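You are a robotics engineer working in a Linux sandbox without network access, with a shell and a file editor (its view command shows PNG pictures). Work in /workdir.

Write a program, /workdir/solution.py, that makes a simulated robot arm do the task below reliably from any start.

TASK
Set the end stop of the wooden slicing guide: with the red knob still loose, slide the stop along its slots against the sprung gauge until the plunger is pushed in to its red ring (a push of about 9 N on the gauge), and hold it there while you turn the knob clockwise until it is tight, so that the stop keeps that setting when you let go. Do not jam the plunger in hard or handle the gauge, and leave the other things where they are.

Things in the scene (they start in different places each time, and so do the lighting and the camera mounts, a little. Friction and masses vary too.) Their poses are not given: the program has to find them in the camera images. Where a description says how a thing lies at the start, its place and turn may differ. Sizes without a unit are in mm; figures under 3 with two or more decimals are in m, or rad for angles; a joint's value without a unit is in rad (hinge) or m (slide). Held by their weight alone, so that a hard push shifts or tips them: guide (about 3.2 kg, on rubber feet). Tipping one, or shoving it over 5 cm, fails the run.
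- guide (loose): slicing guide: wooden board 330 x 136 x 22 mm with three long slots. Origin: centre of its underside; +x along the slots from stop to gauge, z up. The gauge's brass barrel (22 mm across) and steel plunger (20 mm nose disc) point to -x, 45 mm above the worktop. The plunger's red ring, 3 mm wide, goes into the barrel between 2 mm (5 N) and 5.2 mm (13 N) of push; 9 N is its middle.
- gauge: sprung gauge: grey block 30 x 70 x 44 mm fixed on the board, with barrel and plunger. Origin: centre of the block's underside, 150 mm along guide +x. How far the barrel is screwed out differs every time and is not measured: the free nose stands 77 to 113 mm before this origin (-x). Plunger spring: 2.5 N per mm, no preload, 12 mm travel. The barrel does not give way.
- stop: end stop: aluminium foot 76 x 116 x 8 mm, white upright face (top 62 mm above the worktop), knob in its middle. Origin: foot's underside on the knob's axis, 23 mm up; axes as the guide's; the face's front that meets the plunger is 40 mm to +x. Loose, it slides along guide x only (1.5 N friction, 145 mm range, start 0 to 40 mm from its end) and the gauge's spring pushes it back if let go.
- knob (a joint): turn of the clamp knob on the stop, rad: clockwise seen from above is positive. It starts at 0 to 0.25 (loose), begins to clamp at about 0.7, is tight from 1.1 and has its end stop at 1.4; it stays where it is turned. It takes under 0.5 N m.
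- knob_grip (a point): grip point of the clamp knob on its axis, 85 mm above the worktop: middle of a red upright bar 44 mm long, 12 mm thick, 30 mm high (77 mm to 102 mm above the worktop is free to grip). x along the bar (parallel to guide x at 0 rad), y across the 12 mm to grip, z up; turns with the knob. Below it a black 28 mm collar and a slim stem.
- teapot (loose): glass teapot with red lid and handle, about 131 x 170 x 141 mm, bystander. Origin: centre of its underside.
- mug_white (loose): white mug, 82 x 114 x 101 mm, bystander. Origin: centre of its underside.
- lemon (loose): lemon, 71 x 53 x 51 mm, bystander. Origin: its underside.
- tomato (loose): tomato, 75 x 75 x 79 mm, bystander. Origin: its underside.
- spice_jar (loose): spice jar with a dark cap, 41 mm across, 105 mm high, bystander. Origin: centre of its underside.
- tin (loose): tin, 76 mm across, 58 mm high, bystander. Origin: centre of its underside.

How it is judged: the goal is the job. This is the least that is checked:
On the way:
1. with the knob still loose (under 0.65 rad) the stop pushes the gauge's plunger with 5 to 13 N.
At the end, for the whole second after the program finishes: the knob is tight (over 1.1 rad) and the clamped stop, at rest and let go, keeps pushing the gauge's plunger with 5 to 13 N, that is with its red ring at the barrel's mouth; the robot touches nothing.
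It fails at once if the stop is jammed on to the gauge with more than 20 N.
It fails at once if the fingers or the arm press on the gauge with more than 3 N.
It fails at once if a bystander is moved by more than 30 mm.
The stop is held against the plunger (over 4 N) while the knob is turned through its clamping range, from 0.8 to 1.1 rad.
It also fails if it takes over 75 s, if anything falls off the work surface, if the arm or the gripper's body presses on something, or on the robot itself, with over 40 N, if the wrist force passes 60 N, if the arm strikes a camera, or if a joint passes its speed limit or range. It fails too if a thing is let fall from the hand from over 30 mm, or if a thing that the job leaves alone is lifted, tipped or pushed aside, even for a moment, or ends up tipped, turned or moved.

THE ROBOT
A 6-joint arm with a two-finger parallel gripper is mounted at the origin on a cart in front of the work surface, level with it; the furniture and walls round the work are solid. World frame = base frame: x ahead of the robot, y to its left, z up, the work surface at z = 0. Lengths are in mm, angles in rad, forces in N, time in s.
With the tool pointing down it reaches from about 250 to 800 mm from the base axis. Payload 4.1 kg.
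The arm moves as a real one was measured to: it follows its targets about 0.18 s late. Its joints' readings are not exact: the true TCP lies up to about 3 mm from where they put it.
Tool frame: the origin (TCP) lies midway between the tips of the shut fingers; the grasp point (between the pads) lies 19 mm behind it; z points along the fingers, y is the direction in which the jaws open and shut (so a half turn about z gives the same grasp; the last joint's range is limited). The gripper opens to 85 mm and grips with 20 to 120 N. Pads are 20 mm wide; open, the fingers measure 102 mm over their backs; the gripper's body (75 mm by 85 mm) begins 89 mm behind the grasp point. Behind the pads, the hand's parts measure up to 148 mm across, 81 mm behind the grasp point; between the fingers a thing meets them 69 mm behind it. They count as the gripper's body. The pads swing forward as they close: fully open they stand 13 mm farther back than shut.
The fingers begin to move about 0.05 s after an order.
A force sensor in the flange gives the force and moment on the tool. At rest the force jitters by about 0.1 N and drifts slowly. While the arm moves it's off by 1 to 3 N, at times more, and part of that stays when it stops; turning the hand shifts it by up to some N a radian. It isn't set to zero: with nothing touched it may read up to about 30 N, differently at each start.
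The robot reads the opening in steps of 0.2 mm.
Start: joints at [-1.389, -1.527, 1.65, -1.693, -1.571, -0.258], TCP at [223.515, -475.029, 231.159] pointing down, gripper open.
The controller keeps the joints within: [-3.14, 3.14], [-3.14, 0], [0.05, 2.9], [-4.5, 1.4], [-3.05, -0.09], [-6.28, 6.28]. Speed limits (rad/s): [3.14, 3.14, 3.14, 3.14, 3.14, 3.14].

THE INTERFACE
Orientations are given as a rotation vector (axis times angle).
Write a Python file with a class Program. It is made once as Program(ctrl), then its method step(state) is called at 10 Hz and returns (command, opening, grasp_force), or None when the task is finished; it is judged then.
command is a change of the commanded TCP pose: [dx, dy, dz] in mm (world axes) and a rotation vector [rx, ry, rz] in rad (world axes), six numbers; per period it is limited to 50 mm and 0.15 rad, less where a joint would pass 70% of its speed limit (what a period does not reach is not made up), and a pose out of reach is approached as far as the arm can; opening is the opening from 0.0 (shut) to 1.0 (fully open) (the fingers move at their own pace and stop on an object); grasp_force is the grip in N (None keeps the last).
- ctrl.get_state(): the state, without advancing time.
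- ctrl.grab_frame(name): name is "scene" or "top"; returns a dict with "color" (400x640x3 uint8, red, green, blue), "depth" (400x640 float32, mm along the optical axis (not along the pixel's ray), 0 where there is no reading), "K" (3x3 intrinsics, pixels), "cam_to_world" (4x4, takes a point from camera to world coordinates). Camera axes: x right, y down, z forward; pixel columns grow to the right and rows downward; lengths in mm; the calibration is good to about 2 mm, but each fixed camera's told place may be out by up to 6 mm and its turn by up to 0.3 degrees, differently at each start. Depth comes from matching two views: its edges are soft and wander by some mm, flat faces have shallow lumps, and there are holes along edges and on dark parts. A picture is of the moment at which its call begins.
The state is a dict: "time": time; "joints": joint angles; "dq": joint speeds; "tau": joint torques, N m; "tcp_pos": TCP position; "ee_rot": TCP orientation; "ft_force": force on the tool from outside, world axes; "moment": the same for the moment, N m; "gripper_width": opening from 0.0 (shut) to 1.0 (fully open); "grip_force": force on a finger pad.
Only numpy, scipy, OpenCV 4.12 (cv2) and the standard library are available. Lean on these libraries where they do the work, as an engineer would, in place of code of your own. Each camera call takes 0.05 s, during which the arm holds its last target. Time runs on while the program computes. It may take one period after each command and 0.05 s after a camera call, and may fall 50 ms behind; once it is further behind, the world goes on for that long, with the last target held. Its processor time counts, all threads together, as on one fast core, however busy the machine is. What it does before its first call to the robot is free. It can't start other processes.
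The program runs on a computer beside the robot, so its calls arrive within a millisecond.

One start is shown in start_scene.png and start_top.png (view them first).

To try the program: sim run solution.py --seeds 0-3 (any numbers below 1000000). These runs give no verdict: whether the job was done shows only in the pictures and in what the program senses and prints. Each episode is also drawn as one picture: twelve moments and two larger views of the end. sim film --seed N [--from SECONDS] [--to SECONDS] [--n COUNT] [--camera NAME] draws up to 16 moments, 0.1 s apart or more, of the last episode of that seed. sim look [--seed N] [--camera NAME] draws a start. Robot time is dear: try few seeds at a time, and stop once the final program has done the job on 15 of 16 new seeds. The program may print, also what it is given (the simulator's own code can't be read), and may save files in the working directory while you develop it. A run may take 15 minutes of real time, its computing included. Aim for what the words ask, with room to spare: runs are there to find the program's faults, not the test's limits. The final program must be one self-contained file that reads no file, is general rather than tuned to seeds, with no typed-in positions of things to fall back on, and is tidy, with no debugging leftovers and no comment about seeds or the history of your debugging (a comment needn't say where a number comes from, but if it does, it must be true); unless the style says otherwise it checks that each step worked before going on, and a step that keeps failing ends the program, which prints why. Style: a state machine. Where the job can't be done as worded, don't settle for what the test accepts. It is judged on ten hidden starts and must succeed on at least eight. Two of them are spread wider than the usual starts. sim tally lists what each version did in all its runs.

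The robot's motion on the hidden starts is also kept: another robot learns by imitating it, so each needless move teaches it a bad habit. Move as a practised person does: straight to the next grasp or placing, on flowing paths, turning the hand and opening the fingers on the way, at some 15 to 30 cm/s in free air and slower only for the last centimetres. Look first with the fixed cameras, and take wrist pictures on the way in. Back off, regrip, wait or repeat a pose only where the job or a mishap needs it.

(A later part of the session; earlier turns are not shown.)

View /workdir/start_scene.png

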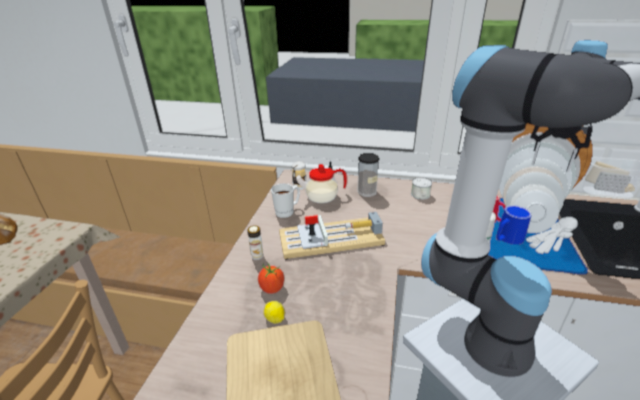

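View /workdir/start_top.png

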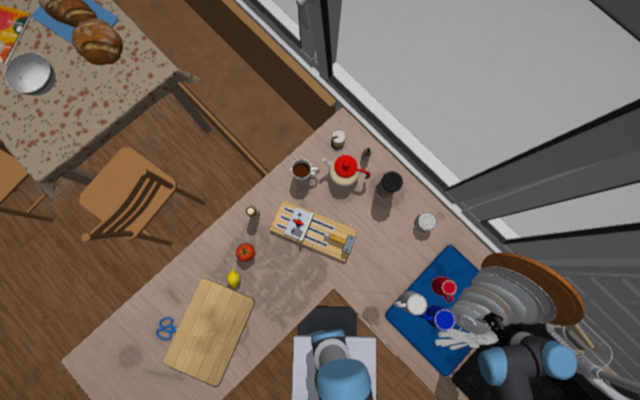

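View /workdir/pics/film_7_0.png

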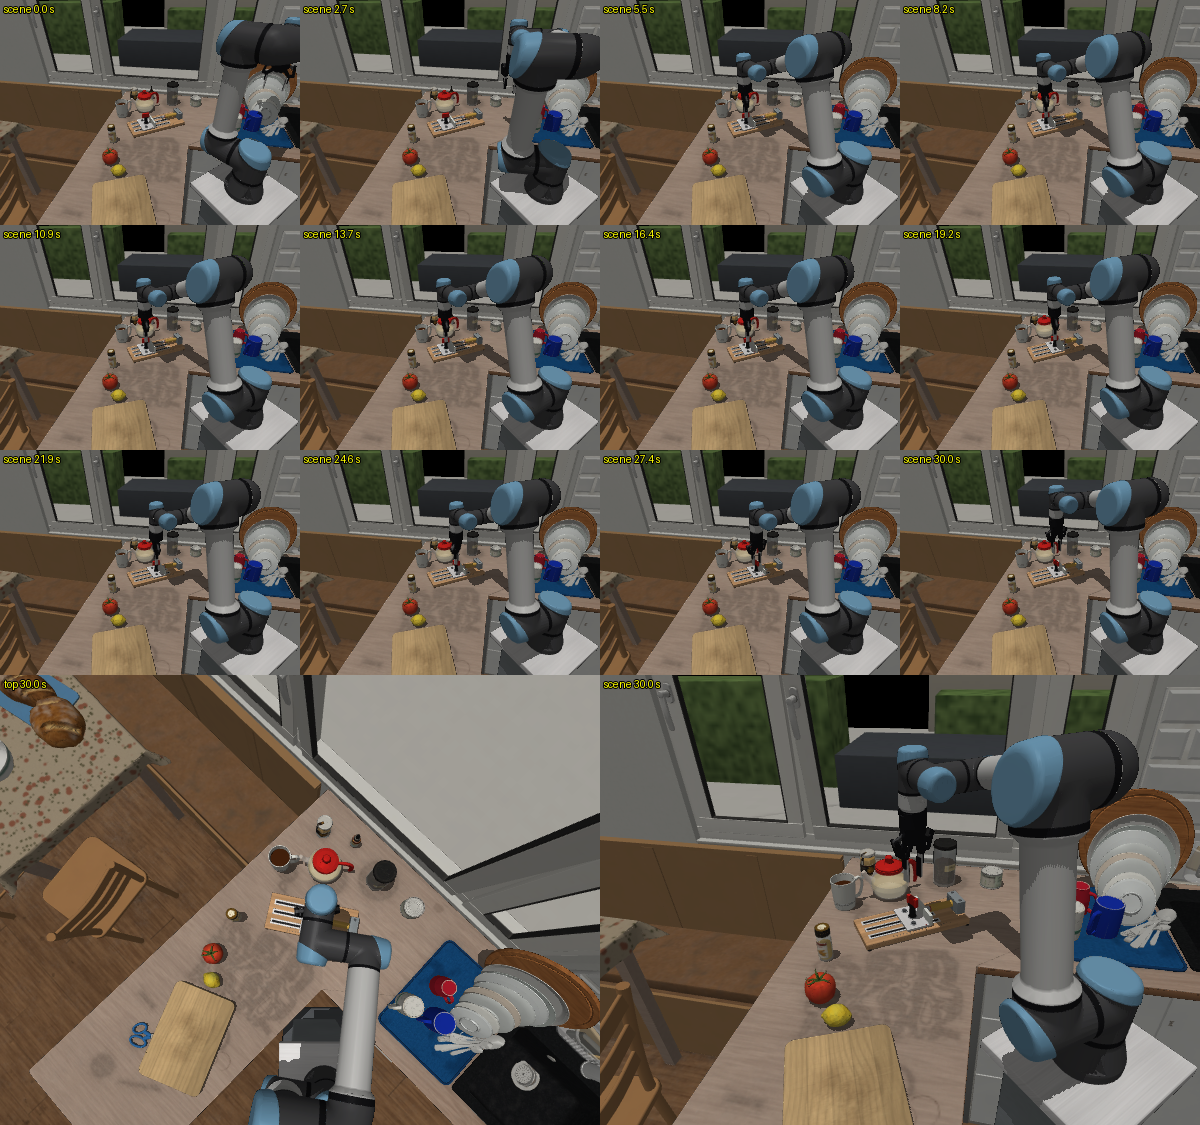

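```bash
cd /workdir; cat > solution.py <<'E'
"""Set the slicing guide's end stop against its sprung gauge and clamp it.

LOOK -> REACH -> FEEL -> CENTRE -> SQUEEZE -> SLIDE -> PUSH -> TURN -> EASE -> RELEASE -> LIFT

The cameras place the knob to some millimetres only; the rest is found by touch.
Level forces are taken from the wrist moment, which is far steadier than the force reading.
Units: mm, rad, N, s.
"""
import cv2
import numpy as np
from scipy.optimize import least_squares
from scipy.spatial.transform import Rotation
from scipy.special import expit

DT = 0.1

# The guide, in its own frame.
BOARD_HALF = (165.0, 68.0)
BOARD_TOP = 23.0
GAUGE_X = 150.0
FACE_X = 40.0                 # knob axis to the front of the stop's face
NOSE_RANGE = (37.0, 73.0)     # where the plunger's free nose may stand
BAR_THICKNESS = 12.0
BAR_MID_Z, BAR_UPPER_Z = 87.0, 96.0

# The job.
PUSH_FORCE, PUSH_MAX = 9.0, 11.5
TIGHT_ANGLE = 1.28            # between tight (1.1) and the knob's end stop (1.4)

# The hand.
FULL_OPENING, READY_OPENING = 85.0, 46.0
GRIP_FORCE = 40.0
GRIP_Z = 81.0                 # fingertips clear of the collar
LEVER = 0.285                 # m, wrist moment per newton of level force at the knob
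FINGER_STIFFNESS = 14.0       # N/mm, sideways, holding the bar
PUSH_STIFFNESS = 1.75         # N per mm commanded: spring, fingers and arm in series
STILL_TO_COME = (0.2, 0.5, 0.9)   # share of the last three moves that the arm has yet to make
OVERLOAD = 28.0

# Motion.
TRAVEL_SPEED, SLIDE_SPEED, CREEP_SPEED = 280.0, 150.0, 8.0
ACCELERATION, BRAKING = 600.0, 300.0
CREEP_ZONE = 5.0              # creep from this far before the expected contact
CLOSING_SPEED = 25.0
TURN_TIME = 2.4
LIFT_HEIGHT = 70.0
MAX_TRIES = 3


def heading(angle):
    return np.array([np.cos(angle), np.sin(angle)])


def wrap(angle, period):
    return (angle + period / 2) % period - period / 2


def ease(u):
    """Minimum-jerk rise from 0 to 1."""
    u = np.clip(u, 0.0, 1.0)
    return u ** 3 * (10 - 15 * u + 6 * u * u)


def next_speed(speed, remaining, top, final):
    """One period of a profile that speeds up to `top` and brakes to `final` at the goal."""
    remaining = max(remaining - 0.5 * speed * DT, 0.0)
    return min(top, speed + ACCELERATION * DT, np.sqrt(final ** 2 + 2 * BRAKING * remaining))


class Path:
    """A polyline that is travelled with a smooth speed profile."""

    def __init__(self, points):
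        self.points = np.array(points)
        self.arc = np.r_[0.0, np.cumsum(np.linalg.norm(np.diff(self.points, axis=0), axis=1))]
        self.length = self.arc[-1]
        self.covered = self.speed = 0.0

    @classmethod
    def over_and_down(cls, start, goal, corner=130.0, drop=35.0):
        """Level flight, a rounded corner, and a last straight drop on to the goal."""
        above = np.r_[goal[:2], start[2]]
        span = np.linalg.norm(start - above)
        entry = above + (start - above) * min(1.0, corner / max(span, 1.0))
        t = np.linspace(0, 1, 30)[:, None]
        bend = (1 - t) ** 2 * entry + 2 * t * (1 - t) * above + t ** 2 * (goal + [0, 0, drop])
        return cls([start, *bend, goal])

    @property
    def finished(self):
        return self.covered >= self.length

    def advance(self):
        self.speed = next_speed(self.speed, self.length - self.covered, TRAVEL_SPEED, 20.0)
        self.covered = min(self.length, self.covered + self.speed * DT)
        return np.array([np.interp(self.covered, self.arc, axis) for axis in self.points.T])


# ---------------------------------------------------------------- vision

class View:
    """A few averaged frames of one camera, levelled on the worktop."""

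    def __init__(self, frames):
        depths = np.array([f["depth"] for f in frames])
        count = (depths > 0).sum(0)
        depth = depths.sum(0) / np.maximum(count, 1)
        color = np.mean([f["color"] for f in frames], axis=0, dtype=np.float32)
        K, pose = frames[0]["K"], frames[0]["cam_to_world"]
        v, u = np.indices(depth.shape)
        rays = np.dstack([(u - K[0, 2]) / K[0, 0], (v - K[1, 2]) / K[1, 1], np.ones(depth.shape)])
        self.valid = count > 0
        self.eye = pose[:3, 3].copy()
        self.rays = rays @ pose[:3, :3].T
        self.points = self.eye + self.rays * depth[..., None]
        self.red_excess = color[..., 0] - np.maximum(color[..., 1], color[..., 2])
        self.redness = self.red_excess / (color[..., 0] + 10.0)
        self._level()

    def _level(self):
        """Take out the mount's error in tilt and height: the worktop is the plane z = 0."""
        p = self.points[::2, ::2][self.valid[::2, ::2]]
        p = p[(np.abs(p[:, 2]) < 25) & (p[:, 0] > 200) & (np.hypot(p[:, 0], p[:, 1]) < 900)]
        if len(p) < 200:
            return
        A = np.c_[p[:, :2] - self.eye[:2], np.ones(len(p))]
        residual = p[:, 2] - np.median(p[:, 2])
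        for band in (10.0, 6.0, 4.0, 4.0):
            keep = np.abs(residual) < band
            plane = np.linalg.lstsq(A[keep], p[keep, 2], rcond=None)[0]
            residual = p[:, 2] - A @ plane
        tilt = Rotation.from_rotvec([-plane[1], plane[0], 0.0]).as_matrix()
        eye = self.eye - [0.0, 0.0, plane[2]]
        self.points = (self.points - self.eye) @ tilt.T + eye
        self.rays = self.rays @ tilt.T
        self.eye = eye

    def red_blobs(self):
        """Centres of the small red things at about the height of the knob's bar."""
        z = self.points[..., 2]
        mask = self.valid & (self.redness > 0.4) & (z > 60) & (z < 120)
        n, labels, stats, _ = cv2.connectedComponentsWithStats(mask.astype(np.uint8))
        return [np.median(self.points[labels == i][:, :2], axis=0)
                for i in range(1, n) if 10 <= stats[i, cv2.CC_STAT_AREA] <= 150]

    def bar(self, near, z):
        """Centre and direction of the red bar near a place, as seen on the plane at height z; or None."""
        xy = self.eye[:2] + self.rays[..., :2] * ((z - self.eye[2]) / np.minimum(self.rays[..., 2:], -1e-6))
        mask = (np.linalg.norm(xy - near, axis=2) < 48) & (self.redness > 0.3)
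        at_knob = (self.points[..., 2] > 35) & (np.linalg.norm(self.points[..., :2] - near, axis=2) < 65)
        mask &= at_knob | ~self.valid
        if (self.redness[mask] > 0.4).sum() < 10:
            return None
        weight = self.red_excess[mask]
        cov = np.cov(xy[mask].T, aweights=weight)
        return np.average(xy[mask], axis=0, weights=weight), 0.5 * np.arctan2(2 * cov[0, 1], cov[0, 0] - cov[1, 1])


def guide_height(xy, origin_x, origin_y, yaw, stop_x, nose_x, soft=1.6):
    """Height of the guide over the worktop at the places xy, with soft edges."""
    d = xy - (origin_x, origin_y)
    x, y = d @ heading(yaw), np.abs(d @ heading(yaw + np.pi / 2))

    def box(x0, x1, half_width):
        return expit((x - x0) / soft) * expit((x1 - x) / soft) * expit((half_width - y) / soft)

    return (BOARD_TOP * box(-BOARD_HALF[0], BOARD_HALF[0], BOARD_HALF[1])
            + 8 * box(stop_x - 38, stop_x + 38, 58)                  # foot
            + 31 * box(stop_x + FACE_X - 9, stop_x + FACE_X, 58)     # face
            + 68 * box(stop_x - 22, stop_x + 22, 6.5)                # bar
            + 44 * box(GAUGE_X - 15, GAUGE_X + 15, 35)               # gauge block
            + 30 * box(nose_x, GAUGE_X - 15, 9.5))                   # barrel and plunger


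def fit_guide(top):
    """Fit the guide's shape to the top view. Returns (x, y, yaw, stop_x, nose_x), or None."""
    cloud = top.points[top.valid & (top.points[..., 2] > -15)]
    best = None
    for knob in top.red_blobs():
        if np.hypot(*knob) > 900:
            continue
        near = cloud[np.linalg.norm(cloud[:, :2] - knob, axis=1) < 300]
        sparse = near[::19]
        bare_error = np.minimum(np.abs(sparse[:, 2]), 15).sum()
        for yaw in np.radians(np.arange(0, 360, 6)):
            for stop_x in (-92.0, -68.0):
                guess = (*(knob - stop_x * heading(yaw)), yaw, stop_x, np.mean(NOSE_RANGE))
                error = np.abs(guide_height(sparse[:, :2], *guess) - sparse[:, 2])
                gain = bare_error - np.minimum(error, 15).sum()
                if best is None or gain > best[0]:
                    best = gain, guess, near
    if best is None:
        return None
    _, params, near = best
    for soft in (4.0, 1.6):
        d = near[:, :2] - params[:2]
        p = near[(np.abs(d @ heading(params[2])) < BOARD_HALF[0] + 20)
                 & (np.abs(d @ heading(params[2] + np.pi / 2)) < BOARD_HALF[1] + 20)]
        fit = least_squares(lambda q: guide_height(p[:, :2], *q, soft) - p[:, 2], params,
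                            loss="soft_l1", f_scale=4.0, x_scale=[1, 1, 0.01, 1, 1], max_nfev=15, xtol=1e-4)
        params = fit.x
    good_fit = np.percentile(np.abs(fit.fun), 70) < 7.0
    return params if good_fit and NOSE_RANGE[0] - 8 < params[4] < NOSE_RANGE[1] + 8 else None


def survey(top, scene):
    """Returns the knob's place, its angle, the guide's yaw and the stop's travel to the plunger; or None."""
    params = fit_guide(top)
    if params is None:
        return None
    yaw, stop_x, nose_x = params[2:]
    knob = params[:2] + stop_x * heading(yaw)
    from_above = top.bar(knob, BAR_UPPER_Z)
    if from_above is None:
        return None
    knob = (knob + from_above[0]) / 2
    from_side = scene.bar(knob, BAR_MID_Z)
    if from_side is not None and np.linalg.norm(from_side[0] - knob) < 22:
        knob = (knob + from_side[0]) / 2      # the two mounts err independently
    angle = np.clip(wrap(yaw - from_above[1], np.pi), 0.0, 0.25)
    return knob, angle, yaw, nose_x - FACE_X - stop_x


# ---------------------------------------------------------------- state machine

class Program:
    """Each state is a method that moves the targets (pos, yaw, opening) on by one period."""

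    def __init__(self, ctrl):
        self.ctrl = ctrl
        self.pos = self.yaw = None
        self.opening = FULL_OPENING
        self.tries = {}
        self.failure = None
        self.go(self.look)

    def step(self, state):
        self.sense(state)
        if self.pos is None:
            self.pos, self.yaw = self.tcp.copy(), self.hand_yaw
            self.tare()
        pos, yaw = self.pos.copy(), self.yaw
        if self.failure is None and np.linalg.norm(self.force - self.force_zero) > OVERLOAD:
            self.fail("the wrist force grew too large")
        while self.state is not None:      # a state that hands over lets the next act in the same period
            state_before = self.state
            self.tick += 1
            self.state()
            if self.state == state_before or self.state == self.look or np.any(self.pos != pos):
                return np.r_[self.pos - pos, 0.0, 0.0, self.yaw - yaw], self.opening / FULL_OPENING, GRIP_FORCE
        print(f"Failed: {self.failure}." if self.failure else "The stop is set and clamped.")
        return None

    # -- bookkeeping

    def go(self, state):
        self.state, self.tick = state, 0

    def fail(self, why):
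        """Give up: let go if at the knob, or else stop on the spot."""
        self.failure = why
        self.go(None if self.state in (self.look, self.reach, self.lift) else self.release)

    def retry(self, state, why):
        self.tries[state] = self.tries.get(state, 1) + 1
        if self.tries[state] > MAX_TRIES:
            self.fail(why)
        else:
            print(f"Trying again: {why}.")
            self.go(state)

    # -- sensing

    def sense(self, state):
        self.tcp = np.array(state["tcp_pos"], float)
        tool_x = Rotation.from_rotvec(state["ee_rot"]).apply([1.0, 0.0, 0.0])
        self.hand_yaw = np.arctan2(tool_x[1], tool_x[0])
        self.force = np.array(state["ft_force"], float)
        self.moment = np.array(state["moment"], float)
        self.width = state["gripper_width"] * FULL_OPENING
        self.grip = state["grip_force"]

    def tare(self):
        self.force_zero, self.moment_zero = self.force, self.moment

    def load(self, direction):
        """Force on the fingertips along a level direction."""
        mx, my, _ = self.moment - self.moment_zero
        return np.array([-my, mx, 0.0]) @ direction / LEVER

    def knob_angle(self, hand_yaw):
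        """Clockwise turn of a knob held in a hand of this yaw."""
        return wrap(self.guide_yaw - hand_yaw - 0.7, np.pi) + 0.7

    def holding_bar(self):
        return self.grip > GRIP_FORCE / 2 and abs(self.width - BAR_THICKNESS) < 5.0

    def follow_slots(self):
        """Yield sideways, so that the hand takes its line from the guide."""
        self.pos += self.across * np.clip(0.04 * self.load(self.across), -0.6, 0.6)

    # -- states

    def look(self):
        top = View([self.ctrl.grab_frame("top") for _ in range(3)])
        scene = View([self.ctrl.grab_frame("scene")])
        found = survey(top, scene)
        if found is None:
            return self.retry(self.look, "the guide and its knob were not found in the pictures")
        knob, angle, self.guide_yaw, self.travel = found
        self.along = np.r_[heading(self.guide_yaw), 0.0]
        self.across = np.r_[heading(self.guide_yaw + np.pi / 2), 0.0]
        self.path = Path.over_and_down(self.pos, np.r_[knob, GRIP_Z])
        self.start_yaw = self.yaw
        self.yaw_change = wrap(self.guide_yaw - angle - self.yaw, np.pi)
        self.go(self.reach)

    def reach(self):
        """Fly to the knob, turning the hand and narrowing the jaws on the way."""
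        if self.path.finished:
            if np.linalg.norm(self.tcp - self.pos) < 3.0:
                self.tare()
                self.go(self.feel)
            elif self.tick > 80:
                self.fail("the knob is out of reach")
            return
        self.pos = self.path.advance()
        share = ease(self.path.covered / (self.path.length - 60.0))
        self.yaw = self.start_yaw + share * self.yaw_change
        self.opening = FULL_OPENING + share * (READY_OPENING - FULL_OPENING)

    def feel(self):
        """Close until one pad touches: the opening then tells where the bar's middle is."""
        self.jaw_axis = np.r_[heading(self.yaw + np.pi / 2), 0.0]
        load = self.load(self.jaw_axis)
        if abs(load) > 1.0:
            offset = max((self.width - BAR_THICKNESS) / 2 + abs(load) / FINGER_STIFFNESS, 0.0)
            self.bar_line = self.tcp @ self.jaw_axis + np.sign(load) * offset
            self.go(self.centre)
        elif self.width < BAR_THICKNESS:
            self.go(self.squeeze)
        elif self.tick > 40:
            self.fail("the fingers would not close")
        else:
            self.opening = max(self.opening - CLOSING_SPEED * DT, 0.0)

    def centre(self):
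        """Move over the bar's middle, closing only as fast as the hand gets there."""
        self.pos += self.jaw_axis * np.clip(self.bar_line - self.pos @ self.jaw_axis, -3.0, 3.0)
        off_centre = abs(self.bar_line - self.tcp @ self.jaw_axis)
        self.opening = min(self.opening, BAR_THICKNESS + 2 * off_centre)
        if off_centre < 0.7:
            self.go(self.squeeze)
        elif self.tick > 20:
            self.fail("the hand could not be centred on the knob")

    def squeeze(self):
        self.opening = 0.0
        if self.holding_bar():
            self.contact_at = self.pos @ self.along + self.travel
            self.go(self.slide)
        elif self.tick > 10:
            self.retry(self.regrip, "the knob's bar is not between the pads")
        else:
            self.follow_slots()

    def regrip(self):
        self.opening = READY_OPENING
        if self.width > READY_OPENING - 2:
            self.tare()
            self.go(self.feel)
        elif self.tick > 15:
            self.fail("the fingers would not open")

    def slide(self):
        """Slide the stop to the plunger, creeping for the last millimetres, and learn its drag."""
        if self.tick == 1:
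            self.slide_from = self.tcp @ self.along
            self.speed, self.drags, self.moves = 0.0, [], [0.0] * len(STILL_TO_COME)
        resistance = -self.load(self.along)
        remaining = self.contact_at - CREEP_ZONE - self.pos @ self.along
        if len(self.drags) >= 3:
            self.drag = np.median(self.drags[-5:])
            if resistance - self.drag > (1.0 if remaining < 0 else 3.0):
                return self.go(self.push)
        if not self.holding_bar():
            return self.fail("the knob slipped from the fingers")
        if resistance > PUSH_MAX:
            return self.fail("the stop does not slide freely")
        if remaining < -CREEP_ZONE - 20:
            return self.fail("the stop did not meet the plunger")
        if self.tcp @ self.along - self.slide_from > 2.0:
            self.drags.append(resistance)
        self.speed = next_speed(self.speed, remaining, SLIDE_SPEED, CREEP_SPEED)
        self.advance_stop(min(self.speed * DT, max(remaining, 0.0) + CREEP_SPEED * DT))

    def advance_stop(self, distance):
        self.pos += self.along * distance
        self.moves = self.moves[1:] + [distance]
        self.follow_slots()

    def push(self):
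        """Press the plunger in to its ring, from below and allowing for the arm's lag."""
        spring = -self.load(self.along) - self.drag
        to_come = PUSH_STIFFNESS * np.dot(STILL_TO_COME, self.moves)
        if spring > PUSH_MAX:
            self.contact_at = self.tcp @ self.along - spring / PUSH_STIFFNESS
            self.retry(self.back_off, "the plunger was pushed past its ring")
        elif spring > PUSH_FORCE - 0.4 and to_come < 0.3:
            self.go(self.turn)
        elif self.tick > 50:
            self.fail("the push on the gauge did not build up")
        else:
            shortfall = (PUSH_FORCE - spring - to_come) / PUSH_STIFFNESS
            self.advance_stop(np.clip(0.8 * shortfall, 0.0, CREEP_SPEED * DT))

    def back_off(self):
        excess = self.pos @ self.along - (self.contact_at - 2 * CREEP_ZONE)
        self.advance_stop(-min(excess, 4.0))
        if self.tick >= 8:
            self.go(self.slide)

    def turn(self):
        """Turn about the knob's own axis, so that the stop stays put until it is clamped.

        That axis lies an unknown distance along the bar from the middle of the pads. The
        sideways pull of the first bit of turning reveals it, and the hand then circles the axis.
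        """
        angle = self.knob_angle(self.hand_yaw)
        unloaded_side = self.tcp @ self.across + self.load(self.across) / FINGER_STIFFNESS
        if self.tick == 1:
            self.turn_from = self.pos.copy(), self.yaw, angle, unloaded_side
            self.swings, self.drifts = [], []
        pos, yaw, first_angle, first_side = self.turn_from
        if not self.holding_bar():
            return self.fail("the knob did not turn with the hand")
        if angle < 0.7 and -self.load(self.along) < 3.0:
            return self.fail("the stop lost its push before it was clamped")
        if self.tick * DT > TURN_TIME and angle > TIGHT_ANGLE - 0.02:
            return self.go(self.ease_off)
        if self.tick * DT > TURN_TIME + 1.5:
            return self.fail("the knob could not be turned tight")
        self.swings.append(np.sin(angle) - np.sin(first_angle))
        self.drifts.append(unloaded_side - first_side)
        self.axis_offset = np.dot(self.swings, self.drifts) / (np.dot(self.swings, self.swings) + 1e-3)
        turned = (TIGHT_ANGLE - first_angle) * ease(self.tick * DT / TURN_TIME)
        bar_before, bar_now = (np.r_[heading(self.guide_yaw - a), 0.0] for a in (first_angle, first_angle + turned))
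        self.pos = pos + self.axis_offset * (bar_before - bar_now)
        self.yaw = yaw - turned

    def ease_off(self):
        """Take the push off. A clamped stop does not follow the hand, so the load falls steeply."""
        if self.tick == 1:
            self.held_load = self.load(self.along)
            self.pos -= self.along * 1.6
        elif self.load(self.along) - self.held_load > 5.5:
            self.go(self.release)
        elif self.tick > 8:
            self.fail("the stop is not held by its clamp")

    def release(self):
        self.opening = READY_OPENING
        if self.width > 25.0:
            self.path = Path([self.pos, self.pos + [0.0, 0.0, LIFT_HEIGHT]])
            self.go(self.lift)
        elif self.tick > 15:
            self.failure = self.failure or "the fingers would not open"
            self.go(None)

    def lift(self):
        if not self.path.finished:
            self.pos = self.path.advance()
        elif np.linalg.norm(self.tcp - self.pos) < 2.0:
            self.go(None)
        elif self.tick > 25:
            self.fail(self.failure or "the hand did not come clear of the knob")
E
cat > devtail.py <<'E'

import pickle as _pk
_P=Program; _sv=survey; _I={}
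def survey(top,scene):
    r=_sv(top,scene); _I['views']=(top,scene); return r
class Program(_P):
    def __init__(s,c):
        super().__init__(c); s.log=[]; s.post=None; s.frames=[]
        g=c.grab_frame
        class C:
            def grab_frame(_,n): f=g(n); s.frames.append((n,f)); return f
        s.ctrl=C(); s.raw=c
    def step(s,st):
        if s.post is None:
            r=super().step(st)
            s.log.append(dict(st,ph=s.state.__name__ if s.state else 'end',cp=s.pos.copy(),cy=s.yaw,cw=s.opening,e=getattr(s,'axis_offset',0),drag=getattr(s,'drag',0)))
            if r is not None: return r
            s.post=0
        if POST and s.post<22:
            s.post+=1
            return (np.array([-8,-22,10,0,0,0.]) if s.post<15 else np.zeros(6)),.5,40
        end=[s.raw.grab_frame('top') for _ in range(3)] if POST else None
        name='/workdir/logs/r%d_%d.pkl'%tuple(s.log[-1]['cp'][:2]); print(name)
        _pk.dump(dict(log=s.log,frames=s.frames,end=end,yaw=getattr(s,'guide_yaw',0),travel=getattr(s,'travel',0),contact=getattr(s,'contact_at',0)),open(name,'wb'))
E
cat > mkdev.sh <<'E'
(cat solution.py; echo "POST=$1"; cat devtail.py) > dev.py
E
cat > show.py <<'E'
import sys,pickle,numpy as np
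from solution import *
d=pickle.load(open(sys.argv[1],'rb')); log=d['log']; yaw=d['yaw']
R=Rotation.from_rotvec([0,0,yaw]).as_matrix().T
i0=[i for i,l in enumerate(log) if l['ph']=='feel'][0]; o=log[i0]['cp']*[1,1,0]
f0=log[i0]['ft_force'];m0=log[i0]['moment']
F=lambda v,s='%7.2f':''.join(s%x for x in v)
for l in log[i0-6:]:
    M=Rotation.from_rotvec(l['ee_rot']).as_matrix(); m=R@(l['moment']-m0)
    print('%5.2f %-6s'%(l['time'],l['ph'][:6]),F((R@(l['cp']-o))[:2]),'|',F(R@(l['tcp_pos']-o)),'|%6.3f|'%wrap(yaw-np.arctan2(M[1,0],M[0,0]),np.pi),F(R@(l['ft_force']-f0),'%6.1f'),'|',F([-m[1]/LEVER,m[0]/LEVER],'%6.1f'),'%5.2f|%5.1f %5.1f %3.0f e%5.1f'%(m[2],l['cw'],l['gripper_width']*85,l['grip_force'],l['e']))
E
rm logs/*; sh mkdev.sh 1; sim run dev.py --seeds 1-2; for f in logs/*; do python3 show.py $f; done
```

```text
seed 1: ran (15.08 s, 0.23 s of it while the program computed)
  peaks (forces smoothed over 0.04 s; joint_speed as a share of its limit): {'wrist_N': 13.97, 'joint_speed': 0.28}
  printed:
    The stop is set and clamped.
    /workdir/logs/r458_115.pkl
seed 2: ran (16.34 s, 0.09 s of it while the program computed)
  peaks (forces smoothed over 0.04 s; joint_speed as a share of its limit): {'wrist_N': 10.66, 'joint_speed': 0.28}
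  printed:
    The stop is set and clamped.
    /workdir/logs/r625_145.pkl
seed 1 drawn, picture: /workdir/pics/film_9_1.png
seed 2 drawn, picture: /workdir/pics/film_9_2.png
2 run
 3.43 reach     0.00   0.00 |    3.15  -3.57 145.90 | 0.198|    0.8   0.5   1.0 |   -0.1   0.2  0.01| 46.0  46.0   0 e  0.0
 3.53 reach     0.00   0.00 |    1.31  -1.14 128.44 | 0.198|   -1.1  -1.2  -0.2 |   -0.1   0.1  0.02| 46.0  46.0   0 e  0.0
 3.63 reach     0.00   0.00 |    0.54  -0.27 113.61 | 0.198|    0.7   0.3  -0.9 |   -0.0   0.0  0.00| 46.0  46.0   0 e  0.0
 3.73 reach     0.00   0.00 |    0.22  -0.03 101.65 | 0.198|    0.3   0.5  -0.3 |   -0.0   0.0  0.01| 46.0  46.0   0 e  0.0
 3.83 reach     0.00   0.00 |    0.08  -0.02  92.64 | 0.198|    0.2   0.0  -0.3 |   -0.0  -0.0  0.00| 46.0  46.0   0 e  0.0
 3.93 reach     0.00   0.00 |    0.00  -0.04  86.58 | 0.198|   -0.1  -0.3  -0.5 |    0.0   0.0  0.02| 46.0  46.0   0 e  0.0
 4.03 feel      0.00   0.00 |    0.00  -0.02  83.25 | 0.198|    0.0   0.0   0.0 |   -0.0   0.0  0.00| 43.5  46.0   0 e  0.0
 4.13 feel      0.00   0.00 |   -0.02  -0.04  81.76 | 0.198|    0.4   0.2   0.1 |   -0.0   0.0  0.01| 41.0  43.6   0 e  0.0
 4.23 feel      0.00   0.00 |   -0.01  -0.02  81.25 | 0.198|    0.7  -0.1   0.4 |    0.0   0.0  0.01| 38.5  41.1   0 e  0.0
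 4.33 feel      0.00   0.00 |   -0.01  -0.02  81.08 | 0.198|    0.3   0.1   0.4 |   -0.0   0.0  0.02| 36.0  38.7   0 e  0.0
 4.43 feel      0.00   0.00 |   -0.01  -0.01  81.02 | 0.198|    0.3   0.0   0.4 |    0.0   0.0  0.01| 33.5  36.1   0 e  0.0
 4.53 feel      0.00   0.00 |    0.00   0.00  81.02 | 0.198|    0.1   0.0   0.2 |   -0.0   0.0  0.01| 31.0  33.6   0 e  0.0
 4.63 feel      0.00   0.00 |    0.01  -0.01  81.01 | 0.198|    0.2   0.2   0.2 |   -0.0   0.0  0.01| 28.5  31.2   0 e  0.0
 4.73 feel      0.00   0.00 |    0.00  -0.00  81.00 | 0.198|    0.3  -0.1   0.2 |   -0.0   0.0  0.00| 26.0  28.6   0 e  0.0
 4.83 feel      0.00   0.00 |   -0.01  -0.01  80.99 | 0.198|    0.2  -0.1   0.3 |    0.0   0.0  0.01| 23.5  26.1   0 e  0.0
 4.93 feel      0.00   0.00 |    0.01  -0.00  81.00 | 0.198|    0.1  -0.0   0.3 |   -0.0   0.0  0.01| 21.0  23.7   0 e  0.0
 5.03 feel      0.00   0.00 |    0.00  -0.00  81.00 | 0.198|    0.2  -0.0   0.2 |   -0.0   0.0  0.00| 18.5  21.1   0 e  0.0
 5.13 feel      0.00   0.00 |    0.00  -0.00  81.01 | 0.198|    0.3   0.2   0.3 |   -0.0  -0.0  0.00| 16.0  18.6   0 e  0.0
 5.23 feel      0.00   0.00 |    0.00  -0.00  81.00 | 0.198|    0.1   0.0   0.4 |    0.0   0.0  0.00| 13.5  16.2   0 e  0.0
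 5.33 centre   -0.36  -1.80 |   -0.01  -0.37  80.94 | 0.198|   -1.4  -8.0   7.5 |   -1.3  -8.4 -0.05| 13.5  13.7   4 e  0.0
 5.43 centre   -0.36  -1.80 |    0.02  -0.57  80.98 | 0.198|   -0.6  -6.0   5.6 |   -1.0  -6.6 -0.05| 13.5  13.5   3 e  0.0
 5.53 centre   -0.36  -1.80 |   -0.11  -1.07  81.02 | 0.198|    1.0  -0.8   1.5 |    0.6  -1.1  0.00| 13.5  13.5   0 e  0.0
 5.63 squeez   -0.36  -1.80 |   -0.28  -1.47  81.02 | 0.198|    0.3   0.3   0.6 |   -0.0  -0.0 -0.01|  0.0  13.5   0 e  0.0
 5.73 slide     5.64  -1.92 |   -0.28  -1.64  81.12 | 0.198|   -1.4  -2.6   7.6 |   -1.6  -3.0 -0.15|  0.0   9.3  42 e  0.0
 5.83 slide    17.64  -1.98 |    0.02  -1.71  81.17 | 0.198|   -1.9  -1.5   5.4 |   -2.2  -1.6 -0.15|  0.0   9.3  42 e  0.0
 5.93 slide    32.64  -2.04 |    3.30  -1.74  81.18 | 0.198|   -2.8  -1.1   4.6 |   -2.6  -1.3 -0.15|  0.0   9.3  42 e  0.0
 6.03 slide    47.64  -2.09 |   11.28  -1.77  81.14 | 0.198|   -2.0  -1.8   5.0 |   -2.7  -1.4 -0.15|  0.0   9.3  42 e  0.0
 6.13 slide    62.64  -2.17 |   23.23  -1.80  81.13 | 0.198|   -2.4  -1.0   3.8 |   -2.5  -1.9 -0.13|  0.0   9.3  42 e  0.0
 6.23 slide    75.74  -2.26 |   37.16  -1.84  81.13 | 0.198|   -3.1  -1.7   4.3 |   -2.3  -2.4 -0.14|  0.0   9.3  42 e  0.0
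 6.33 slide    85.68  -2.36 |   51.68  -1.91  81.13 | 0.198|   -2.1  -2.5   3.2 |   -2.1  -2.4 -0.12|  0.0   9.3  42 e  0.0
 6.43 slide    92.65  -2.44 |   65.44  -2.00  81.12 | 0.198|   -1.5  -0.6   4.0 |   -1.8  -1.9 -0.12|  0.0   9.3  42 e  0.0
 6.53 slide    96.61  -2.48 |   77.13  -2.11  81.11 | 0.198|   -1.3  -0.7   3.2 |   -1.6  -1.1 -0.11|  0.0   9.3  42 e  0.0
 6.63 slide    97.58  -2.50 |   86.12  -2.21  81.11 | 0.198|   -0.6  -0.2   3.1 |   -1.5  -0.3 -0.12|  0.0   9.3  42 e  0.0
 6.73 slide    99.44  -2.49 |   92.23  -2.27  81.15 | 0.198|   -0.5  -0.6   3.6 |   -1.4   0.2 -0.12|  0.0   9.3  42 e  0.0
 6.83 slide   100.24  -2.48 |   95.62  -2.30  81.15 | 0.198|   -1.6   0.5   2.6 |   -1.6   0.3 -0.13|  0.0   9.3  42 e  0.0
 6.93 slide   101.04  -2.46 |   97.81  -2.32  81.15 | 0.198|   -1.6   0.5   3.0 |   -1.6   0.4 -0.14|  0.0   9.3  42 e  0.0
 7.03 slide   101.84  -2.45 |   99.26  -2.32  81.15 | 0.198|   -0.9   0.8   3.2 |   -1.6   0.3 -0.14|  0.0   9.3  42 e  0.0
 7.13 slide   102.64  -2.44 |  100.28  -2.32  81.15 | 0.198|   -2.1   0.2   4.0 |   -2.3   0.2 -0.15|  0.0   9.3  42 e  0.0
 7.23 push    103.44  -2.45 |  101.01  -2.30  81.14 | 0.198|   -3.3  -0.4   4.7 |   -4.0  -0.3 -0.15|  0.0   9.3  42 e  0.0
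 7.33 push    104.24  -2.47 |  101.69  -2.29  81.13 | 0.198|   -5.2  -0.7   5.9 |   -5.6  -0.6 -0.16|  0.0   9.3  42 e  0.0
 7.43 push    104.79  -2.51 |  102.36  -2.28  81.11 | 0.198|   -6.5  -0.8   7.1 |   -7.1  -0.9 -0.16|  0.0   9.3  42 e  0.0
 7.53 push    104.84  -2.55 |  103.00  -2.28  81.10 | 0.198|   -8.2  -1.2   7.4 |   -8.6  -1.1 -0.15|  0.0   9.3  42 e  0.0
 7.63 push    104.84  -2.60 |  103.53  -2.29  81.10 | 0.198|   -9.3  -0.9   8.2 |   -9.7  -1.1 -0.16|  0.0   9.3  42 e  0.0
 7.73 turn    104.84  -2.60 |  103.80  -2.31  81.09 | 0.198|   -9.7  -0.7   8.7 |  -10.4  -0.9 -0.14|  0.0   9.3  42 e  0.0
 7.83 turn    104.84  -2.60 |  103.90  -2.32  81.10 | 0.198|   -9.8  -0.6   8.6 |  -10.5  -0.7 -0.14|  0.0   9.3  42 e  0.0
 7.93 turn    104.84  -2.60 |  103.93  -2.32  81.09 | 0.198|   -9.8  -0.3   8.7 |  -10.6  -0.6 -0.12|  0.0   9.3  42 e  0.0
 8.03 turn    104.84  -2.59 |  103.93  -2.32  81.09 | 0.201|   -9.8  -0.4   8.6 |  -10.6  -0.5 -0.03|  0.0   9.3  42 e  0.0
 8.13 turn    104.84  -2.58 |  103.94  -2.32  81.10 | 0.209|   -9.8  -0.2   8.6 |  -10.5  -0.6  0.17|  0.0   9.3  42 e  0.2
 8.23 turn    104.85  -2.57 |  103.93  -2.32  81.10 | 0.225|  -10.3  -0.2   8.0 |  -10.6  -0.6  0.17|  0.0   9.3  42 e  0.3
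 8.33 turn    104.85  -2.57 |  103.93  -2.32  81.10 | 0.250|   -9.8  -0.9   8.5 |  -10.6  -0.7  0.19|  0.0   9.3  42 e  0.1
 8.43 turn    104.85  -2.58 |  103.93  -2.31  81.09 | 0.284|  -10.2  -0.7   8.3 |  -10.6  -0.8  0.18|  0.0   9.3  42 e  0.1
 8.53 turn    104.84  -2.59 |  103.94  -2.32  81.09 | 0.329|  -10.4  -1.4   8.5 |  -10.7  -0.8  0.19|  0.0   9.3  42 e  0.0
 8.63 turn    104.83  -2.62 |  103.93  -2.33  81.09 | 0.384|  -10.6  -1.3   8.8 |  -10.6  -0.9  0.20|  0.0   9.3  42 e -0.1
 8.73 turn    104.82  -2.64 |  103.94  -2.34  81.09 | 0.449|   -9.6  -1.4   8.1 |  -10.6  -0.9  0.22|  0.0   9.3  42 e -0.1
 8.83 turn    104.81  -2.66 |  103.94  -2.36  81.09 | 0.520|   -9.7  -2.1   8.8 |  -10.6  -1.0  0.23|  0.0   9.3  42 e -0.1
 8.93 turn    104.80  -2.68 |  103.93  -2.37  81.09 | 0.598|  -10.7  -2.4   7.6 |  -10.5  -0.9  0.24|  0.0   9.3  42 e -0.2
 9.03 turn    104.78  -2.69 |  103.91  -2.39  81.09 | 0.679|   -9.8  -2.5   8.3 |  -10.5  -0.9  0.27|  0.0   9.3  42 e -0.2
 9.13 turn    104.76  -2.71 |  103.91  -2.41  81.11 | 0.762|  -10.6  -2.8   9.3 |  -10.5  -1.0  0.29|  0.0   9.3  42 e -0.2
 9.23 turn    104.75  -2.72 |  103.91  -2.42  81.12 | 0.844|  -10.4  -2.4   9.5 |  -10.5  -1.0  0.31|  0.0   9.3  42 e -0.2
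 9.33 turn    104.73  -2.74 |  103.90  -2.44  81.13 | 0.924|  -10.7  -3.2   9.5 |  -10.5  -1.1  0.34|  0.0   9.3  42 e -0.2
 9.43 turn    104.72  -2.75 |  103.89  -2.45  81.14 | 0.998|  -10.9  -3.3   9.6 |  -10.5  -1.1  0.36|  0.0   9.3  42 e -0.2
 9.53 turn    104.71  -2.75 |  103.87  -2.46  81.15 | 1.066|  -11.6  -3.8   9.4 |  -10.4  -1.1  0.38|  0.0   9.3  42 e -0.2
 9.63 turn    104.69  -2.76 |  103.87  -2.47  81.15 | 1.125|  -11.3  -3.9   9.7 |  -10.5  -1.2  0.39|  0.0   9.3  42 e -0.2
 9.73 turn    104.69  -2.77 |  103.85  -2.47  81.16 | 1.174|  -11.2  -3.6  10.2 |  -10.5  -1.2  0.40|  0.0   9.3  42 e -0.2
 9.83 turn    104.68  -2.77 |  103.84  -2.48  81.17 | 1.213|  -11.2  -3.9  10.0 |  -10.5  -1.2  0.41|  0.0   9.3  42 e -0.2
 9.93 turn    104.68  -2.77 |  103.83  -2.48  81.17 | 1.242|  -11.6  -3.7   9.6 |  -10.4  -1.2  0.42|  0.0   9.3  42 e -0.2
10.03 ease_o  103.08  -2.77 |  103.83  -2.48  81.17 | 1.261|  -11.3  -3.9   9.7 |  -10.5  -1.1  0.42|  0.0   9.3  42 e -0.2
10.13 ease_o  103.08  -2.77 |  103.72  -2.47  81.18 | 1.271|  -10.4  -3.8   9.6 |   -9.5  -0.9  0.42|  0.0   9.3  42 e -0.2
10.23 releas  103.08  -2.77 |  103.40  -2.50  81.22 | 1.276|   -5.8  -3.0   6.5 |   -4.6  -0.0  0.42| 46.0   9.3  42 e -0.2
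10.33 releas  103.08  -2.77 |  103.19  -2.69  81.06 | 1.278|   -1.0  -2.8   0.2 |    0.3   0.1  0.19| 46.0  15.2   0 e -0.2
10.43 lift    103.08  -2.77 |  103.16  -2.77  81.01 | 1.279|   -1.1  -2.7   0.8 |    0.3   0.2  0.18| 46.0  30.0   0 e -0.2
10.53 lift    103.08  -2.77 |  103.05  -2.84  81.34 | 1.280|   -1.0  -2.7  -0.3 |    0.3   0.2  0.19| 46.0  44.7   0 e -0.2
10.63 lift    103.08  -2.77 |  102.99  -2.88  84.64 | 1.280|   -0.9  -2.7  -1.2 |    0.3   0.2  0.19| 46.0  46.0   0 e -0.2
10.73 lift    103.08  -2.77 |  103.03  -2.84  92.74 | 1.280|   -1.2  -3.2  -0.9 |    0.2   0.2  0.19| 46.0  46.0   0 e -0.2
10.83 lift    103.08  -2.77 |  103.19  -2.67 105.37 | 1.280|   -2.8  -2.6   0.4 |    0.3   0.2  0.19| 46.0  46.0   0 e -0.2
10.93 lift    103.08  -2.77 |  103.29  -2.56 118.66 | 1.280|   -1.3  -2.5   1.0 |    0.3   0.2  0.18| 46.0  46.0   0 e -0.2
11.03 lift    103.08  -2.77 |  103.30  -2.55 130.22 | 1.280|   -1.3  -3.4   1.2 |    0.3   0.2  0.19| 46.0  46.0   0 e -0.2
11.13 lift    103.08  -2.77 |  103.26  -2.59 139.18 | 1.280|   -1.4  -2.8   0.3 |    0.3   0.2  0.18| 46.0  46.0   0 e -0.2
11.23 lift    103.08  -2.77 |  103.21  -2.63 145.30 | 1.280|   -1.4  -3.0   0.7 |    0.3   0.2  0.19| 46.0  46.0   0 e -0.2
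11.33 lift    103.08  -2.77 |  103.16  -2.68 148.76 | 1.280|   -1.6  -2.5   0.5 |    0.3   0.2  0.18| 46.0  46.0   0 e -0.2
11.43 end     103.08  -2.77 |  103.12  -2.73 150.24 | 1.280|   -1.3  -3.0   0.1 |    0.3   0.2  0.19| 46.0  46.0   0 e -0.2
 3.79 reach     0.00   0.00 |    4.75  -3.31 150.21 | 0.121|   -0.8  -0.1   0.3 |   -0.2   0.2  0.01| 46.0  46.0   0 e  0.0
 3.89 reach     0.00   0.00 |    1.81  -1.15 132.22 | 0.121|   -0.9   0.3   0.3 |   -0.1   0.2  0.00| 46.0  46.0   0 e  0.0
 3.99 reach     0.00   0.00 |    0.63  -0.31 116.75 | 0.122|   -0.9   1.0  -0.3 |   -0.0   0.1  0.01| 46.0  46.0   0 e  0.0
 4.09 reach     0.00   0.00 |    0.21  -0.07 104.14 | 0.122|    0.5   0.7  -0.4 |   -0.0   0.1  0.01| 46.0  46.0   0 e  0.0
 4.19 reach     0.00   0.00 |    0.08  -0.04  94.41 | 0.122|   -0.8  -0.2   0.4 |   -0.1   0.1 -0.01| 46.0  46.0   0 e  0.0
 4.29 reach     0.00   0.00 |    0.03  -0.06  87.66 | 0.122|   -0.5   0.6  -0.4 |    0.0   0.0  0.01| 46.0  46.0   0 e  0.0
 4.39 feel      0.00   0.00 |    0.02  -0.05  83.69 | 0.122|    0.0   0.0   0.0 |   -0.0   0.0  0.00| 43.5  46.0   0 e  0.0
 4.49 feel      0.00   0.00 |    0.01  -0.06  81.91 | 0.122|   -0.8   0.4   0.4 |    0.0   0.0  0.00| 41.0  43.6   0 e  0.0
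 4.59 feel      0.00   0.00 |   -0.00  -0.03  81.29 | 0.122|   -0.5   0.3   0.5 |    0.0   0.0  0.01| 38.5  41.1   0 e  0.0
 4.69 feel      0.00   0.00 |    0.01  -0.01  81.10 | 0.122|   -0.3   0.6   0.7 |   -0.0   0.0  0.00| 36.0  38.7   0 e  0.0
 4.79 feel      0.00   0.00 |    0.01  -0.01  81.03 | 0.122|   -0.5   0.5   0.6 |   -0.0   0.0  0.01| 33.5  36.1   0 e  0.0
 4.89 feel      0.00   0.00 |    0.01  -0.00  81.01 | 0.122|   -0.1   0.5   0.5 |   -0.0   0.0  0.01| 31.0  33.6   0 e  0.0
 4.99 feel      0.00   0.00 |   -0.00  -0.00  81.01 | 0.122|   -0.5   0.4   0.6 |   -0.0   0.0 -0.00| 28.5  31.2   0 e  0.0
 5.09 feel      0.00   0.00 |   -0.00  -0.01  81.01 | 0.122|   -0.4   0.6   0.6 |    0.0   0.0  0.01| 26.0  28.6   0 e  0.0
 5.19 feel      0.00   0.00 |   -0.00  -0.00  81.00 | 0.122|   -0.3   0.7   0.5 |   -0.0   0.0  0.01| 23.5  26.1   0 e  0.0
 5.29 feel      0.00   0.00 |   -0.00  -0.00  81.00 | 0.122|   -0.4   0.5   0.7 |    0.0   0.0  0.01| 21.0  23.7   0 e  0.0
 5.39 feel      0.00   0.00 |   -0.00  -0.00  81.00 | 0.122|   -0.2   0.5   0.5 |    0.0   0.0  0.01| 18.5  21.1   0 e  0.0
 5.49 feel      0.00   0.00 |    0.01  -0.00  81.00 | 0.122|   -0.5   0.7   0.5 |    0.0   0.0  0.00| 16.0  18.6   0 e  0.0
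 5.59 centre   -0.32  -2.62 |   -0.05  -0.21  80.97 | 0.122|   -0.9  -4.5   3.4 |   -0.3  -4.8  0.04| 16.0  16.2   2 e  0.0
 5.69 centre   -0.32  -2.62 |   -0.09  -0.44  80.99 | 0.122|   -0.5  -2.2   2.2 |   -0.1  -3.0  0.04| 16.0  16.0   1 e  0.0
 5.79 centre   -0.32  -2.62 |   -0.17  -1.33  81.02 | 0.122|   -0.4   0.4   0.2 |    0.0   0.0  0.01| 14.6  16.0   0 e  0.0
 5.89 squeez   -0.32  -2.62 |   -0.27  -2.13  81.01 | 0.122|   -0.0   0.2   0.6 |    0.0   0.0  0.01|  0.0  14.7   0 e  0.0
 5.99 slide     5.68  -2.57 |   -0.28  -2.25  81.16 | 0.122|   -0.2   1.4   4.0 |    0.1   1.1  0.16|  0.0   9.3  40 e  0.0
 6.09 slide    17.68  -2.48 |    0.03  -2.27  81.24 | 0.122|   -3.1   2.2   0.9 |   -2.4   2.4  0.13|  0.0   9.3  41 e  0.0
 6.19 slide    32.68  -2.38 |    3.11  -2.29  81.24 | 0.121|   -3.3   2.2   0.9 |   -2.6   2.4  0.13|  0.0   9.3  41 e  0.0
 6.29 slide    47.68  -2.33 |   11.09  -2.25  81.24 | 0.121|   -2.9   1.7   1.2 |   -2.7   1.4  0.13|  0.0   9.3  41 e  0.0
 6.39 slide    62.68  -2.33 |   23.08  -2.25  81.17 | 0.121|   -3.3  -0.2   0.5 |   -2.4  -0.2  0.13|  0.0   9.3  41 e  0.0
 6.49 slide    77.68  -2.39 |   37.03  -2.21  81.16 | 0.121|   -2.5  -0.8   2.7 |   -2.3  -1.4  0.14|  0.0   9.3  41 e  0.0
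 6.59 slide    90.93  -2.47 |   51.70  -2.22  81.16 | 0.121|   -2.2  -1.9   2.3 |   -2.3  -2.1  0.14|  0.0   9.3  42 e  0.0
 6.69 slide   100.99  -2.56 |   66.48  -2.19  81.22 | 0.121|   -2.3  -1.8   2.0 |   -2.1  -2.2  0.15|  0.0   9.3  42 e  0.0
 6.79 slide   108.09  -2.63 |   80.42  -2.25  81.22 | 0.122|   -2.5  -0.6   2.9 |   -1.8  -1.8  0.16|  0.0   9.3  42 e  0.0
 6.89 slide   112.18  -2.68 |   92.26  -2.33  81.23 | 0.122|   -1.6  -0.6   3.8 |   -1.6  -1.3  0.15|  0.0   9.3  42 e  0.0
 6.99 slide   113.28  -2.71 |  101.39  -2.41  81.22 | 0.122|   -1.0  -0.4   2.8 |   -1.5  -0.6  0.15|  0.0   9.3  42 e  0.0
 7.09 slide   115.12  -2.71 |  107.62  -2.46  81.23 | 0.122|   -1.4   0.0   2.1 |   -1.4  -0.0  0.15|  0.0   9.3  42 e  0.0
 7.19 slide   115.92  -2.69 |  111.10  -2.50  81.22 | 0.122|   -1.9   0.7   2.2 |   -1.6   0.4  0.14|  0.0   9.3  41 e  0.0
 7.29 slide   116.72  -2.67 |  113.32  -2.52  81.22 | 0.122|   -1.7   0.1   2.3 |   -1.6   0.5  0.13|  0.0   9.3  41 e  0.0
 7.39 slide   117.52  -2.65 |  114.78  -2.52  81.23 | 0.122|   -2.3   0.3   1.8 |   -1.6   0.5  0.12|  0.0   9.3  41 e  0.0
 7.49 slide   118.32  -2.63 |  115.80  -2.51  81.23 | 0.122|   -2.2   0.5   2.0 |   -1.7   0.4  0.12|  0.0   9.3  41 e  0.0
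 7.59 slide   119.12  -2.62 |  116.69  -2.51  81.21 | 0.122|   -2.0   0.2   2.4 |   -1.6   0.3  0.13|  0.0   9.3  41 e  0.0
 7.69 slide   119.92  -2.62 |  117.51  -2.50  81.22 | 0.122|   -2.0  -0.1   2.0 |   -1.6   0.2  0.13|  0.0   9.3  41 e  0.0
 7.79 slide   120.72  -2.62 |  118.32  -2.50  81.22 | 0.121|   -2.3  -0.1   2.0 |   -1.7  -0.0  0.12|  0.0   9.3  41 e  0.0
 7.89 slide   121.52  -2.62 |  119.13  -2.49  81.22 | 0.122|   -1.6  -0.2   2.0 |   -1.6  -0.1  0.14|  0.0   9.3  41 e  0.0
 7.99 slide   122.32  -2.62 |  119.92  -2.49  81.23 | 0.121|   -2.1  -0.3   2.3 |   -1.7  -0.1  0.13|  0.0   9.3  41 e  0.0
 8.09 push    123.12  -2.63 |  120.62  -2.49  81.23 | 0.121|   -3.5  -0.0   2.9 |   -3.1  -0.1  0.13|  0.0   9.3  42 e  0.0
 8.19 push    123.92  -2.63 |  121.23  -2.49  81.23 | 0.121|   -4.6   0.4   2.4 |   -4.4  -0.1  0.12|  0.0   9.3  41 e  0.0
 8.29 push    124.72  -2.63 |  121.83  -2.50  81.22 | 0.121|   -6.2  -0.0   2.5 |   -5.8  -0.0  0.12|  0.0   9.3  41 e  0.0
 8.39 push    125.28  -2.63 |  122.45  -2.50  81.22 | 0.121|   -7.2   0.3   2.5 |   -7.2   0.0  0.11|  0.0   9.3  41 e  0.0
 8.49 push    125.41  -2.63 |  123.04  -2.50  81.21 | 0.121|   -8.1   0.6   2.6 |   -8.5   0.0  0.12|  0.0   9.3  41 e  0.0
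 8.59 push    125.46  -2.63 |  123.54  -2.51  81.21 | 0.121|   -9.2   0.3   2.4 |   -9.6   0.0  0.11|  0.0   9.3  41 e  0.0
 8.69 push    125.50  -2.63 |  123.80  -2.51  81.20 | 0.121|   -9.8  -0.0   2.8 |  -10.2   0.0  0.12|  0.0   9.3  41 e  0.0
 8.79 turn    125.50  -2.63 |  123.94  -2.51  81.20 | 0.121|  -10.1   0.2   3.1 |  -10.4   0.0  0.11|  0.0   9.3  41 e  0.0
 8.89 turn    125.50  -2.63 |  124.00  -2.51  81.22 | 0.121|  -10.4   0.2   3.0 |  -10.6   0.0  0.13|  0.0   9.3  41 e  0.0
 8.99 turn    125.50  -2.63 |  124.03  -2.51  81.21 | 0.121|  -10.4   0.1   3.0 |  -10.6   0.0  0.14|  0.0   9.3  42 e -0.0
 9.09 turn    125.50  -2.63 |  124.03  -2.51  81.21 | 0.125|  -10.1   0.1   2.9 |  -10.6   0.1  0.15|  0.0   9.3  42 e  0.0
 9.19 turn    125.50  -2.61 |  124.04  -2.50  81.22 | 0.133|  -10.3   0.5   2.7 |  -10.6   0.2  0.16|  0.0   9.3  42 e  0.2
 9.29 turn    125.51  -2.57 |  124.04  -2.50  81.21 | 0.150|  -10.2   0.5   2.7 |  -10.6   0.3  0.16|  0.0   9.3  42 e  0.6
 9.39 turn    125.53  -2.50 |  124.04  -2.48  81.21 | 0.177|  -10.3   0.4   3.1 |  -10.6   0.3  0.17|  0.0   9.3  42 e  0.7
 9.49 turn    125.55  -2.43 |  124.04  -2.44  81.21 | 0.214|  -10.2   0.3   2.7 |  -10.6   0.3  0.17|  0.0   9.3  42 e  0.9
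 9.59 turn    125.58  -2.36 |  124.05  -2.40  81.21 | 0.262|  -10.1  -0.0   2.7 |  -10.5   0.2  0.16|  0.0   9.3  42 e  0.9
 9.69 turn    125.61  -2.29 |  124.07  -2.34  81.22 | 0.321|  -10.0   0.4   2.7 |  -10.5   0.1  0.17|  0.0   9.3  42 e  0.9
 9.79 turn    125.65  -2.23 |  124.09  -2.28  81.22 | 0.390|  -10.1  -0.5   2.9 |  -10.5   0.0  0.17|  0.0   9.3  42 e  0.9
 9.89 turn    125.70  -2.17 |  124.12  -2.22  81.21 | 0.466|  -10.2  -0.3   2.3 |  -10.3  -0.0  0.18|  0.0   9.3  42 e  0.9
 9.99 turn    125.75  -2.12 |  124.16  -2.16  81.21 | 0.550|  -10.8  -0.7   3.7 |  -10.3  -0.1  0.17|  0.0   9.3  42 e  0.9
10.09 turn    125.80  -2.08 |  124.19  -2.10  81.21 | 0.637|   -9.8   0.0   3.3 |  -10.2  -0.2  0.17|  0.0   9.3  42 e  0.9
10.19 turn    125.86  -2.04 |  124.24  -2.04  81.22 | 0.726|   -9.8  -1.3   3.1 |  -10.1  -0.3  0.17|  0.0   9.3  42 e  0.8
10.29 turn    125.91  -2.01 |  124.30  -1.99  81.22 | 0.814|   -9.6  -0.6   2.8 |  -10.0  -0.4  0.18|  0.0   9.3  42 e  0.8
10.39 turn    125.95  -1.99 |  124.35  -1.94  81.24 | 0.899|  -10.6  -1.4   3.6 |   -9.9  -0.5  0.19|  0.0   9.3  42 e  0.8
10.49 turn    125.99  -1.98 |  124.41  -1.90  81.25 | 0.978|  -10.2  -1.7   3.2 |   -9.8  -0.6  0.20|  0.0   9.3  42 e  0.8
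10.59 turn    126.02  -1.97 |  124.46  -1.86  81.27 | 1.051|  -10.2  -1.2   3.5 |   -9.8  -0.7  0.19|  0.0   9.3  42 e  0.8
10.69 turn    126.04  -1.97 |  124.51  -1.85  81.27 | 1.114|  -11.0  -0.3   3.9 |   -9.7  -0.8  0.20|  0.0   9.3  42 e  0.8
10.79 turn    126.05  -1.96 |  124.55  -1.83  81.28 | 1.167|  -10.0  -1.6   3.7 |   -9.7  -0.8  0.19|  0.0   9.3  42 e  0.8
10.89 turn    126.06  -1.96 |  124.59  -1.82  81.29 | 1.208|  -10.1  -1.6   4.3 |   -9.6  -0.9  0.20|  0.0   9.3  42 e  0.8
10.99 turn    126.06  -1.97 |  124.61  -1.81  81.29 | 1.239|   -9.8  -1.0   3.8 |   -9.6  -1.0  0.20|  0.0   9.3  42 e  0.8
11.09 turn    126.06  -1.97 |  124.62  -1.81  81.29 | 1.259|  -10.4  -1.6   4.0 |   -9.5  -1.0  0.20|  0.0   9.3  42 e  0.8
11.19 ease_o  124.46  -1.97 |  124.63  -1.81  81.29 | 1.271|  -10.2  -1.4   4.1 |   -9.5  -0.9  0.20|  0.0   9.3  42 e  0.8
11.29 ease_o  124.46  -1.97 |  124.49  -1.81  81.29 | 1.277|   -9.9  -1.5   4.2 |   -8.9  -1.0  0.19|  0.0   9.3  42 e  0.8
11.39 ease_o  124.46  -1.97 |  124.23  -1.82  81.30 | 1.279|   -6.1  -2.0   3.7 |   -5.3  -1.1  0.21|  0.0   9.3  42 e  0.8
11.49 releas  124.46  -1.97 |  124.07  -1.82  81.30 | 1.280|   -4.4  -2.0   3.5 |   -3.5  -1.2  0.20| 46.0   9.3  42 e  0.8
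11.59 releas  124.46  -1.97 |  124.13  -1.92  81.11 | 1.281|   -0.0  -0.9  -0.2 |    1.1  -0.7 -0.01| 46.0  15.2   0 e  0.8
11.69 lift    124.46  -1.97 |  124.45  -1.97  81.01 | 1.281|   -0.2  -1.3   0.2 |    0.8  -0.8 -0.02| 46.0  30.0   0 e  0.8
11.79 lift    124.46  -1.97 |  124.45  -2.06  81.32 | 1.281|   -0.4  -1.1   0.0 |    0.8  -0.8 -0.02| 46.0  44.7   0 e  0.8
11.89 lift    124.46  -1.97 |  124.45  -2.11  84.59 | 1.281|    0.1  -1.3  -0.8 |    0.8  -0.8 -0.02| 46.0  46.0   0 e  0.8
11.99 lift    124.46  -1.97 |  124.45  -2.07  92.69 | 1.281|   -0.2  -1.4  -0.1 |    0.8  -0.8 -0.02| 46.0  46.0   0 e  0.8
12.09 lift    124.46  -1.97 |  124.48  -1.88 105.35 | 1.281|   -0.9  -1.6  -0.4 |    0.8  -0.8 -0.02| 46.0  46.0   0 e  0.8
12.19 lift    124.46  -1.97 |  124.51  -1.73 118.71 | 1.281|    0.5  -0.6   0.4 |    0.9  -0.7 -0.02| 46.0  46.0   0 e  0.8
12.29 lift    124.46  -1.97 |  124.50  -1.71 130.28 | 1.281|    0.3  -0.9   0.0 |    0.9  -0.8 -0.03| 46.0  46.0   0 e  0.8
12.39 lift    124.46  -1.97 |  124.50  -1.75 139.23 | 1.281|   -0.3  -1.2   0.3 |    0.8  -0.7 -0.02| 46.0  46.0   0 e  0.8
12.49 lift    124.46  -1.97 |  124.49  -1.81 145.35 | 1.281|    0.7  -1.1  -0.3 |    0.8  -0.8 -0.01| 46.0  46.0   0 e  0.8
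12.59 lift    124.46  -1.97 |  124.48  -1.86 148.80 | 1.281|    0.2  -1.5  -0.5 |    0.9  -0.8 -0.02| 46.0  46.0   0 e  0.8
12.69 end     124.46  -1.97 |  124.46  -1.91 150.26 | 1.281|    0.2  -1.4   0.1 |    0.8  -0.7 -0.02| 46.0  46.0   0 e  0.8
```

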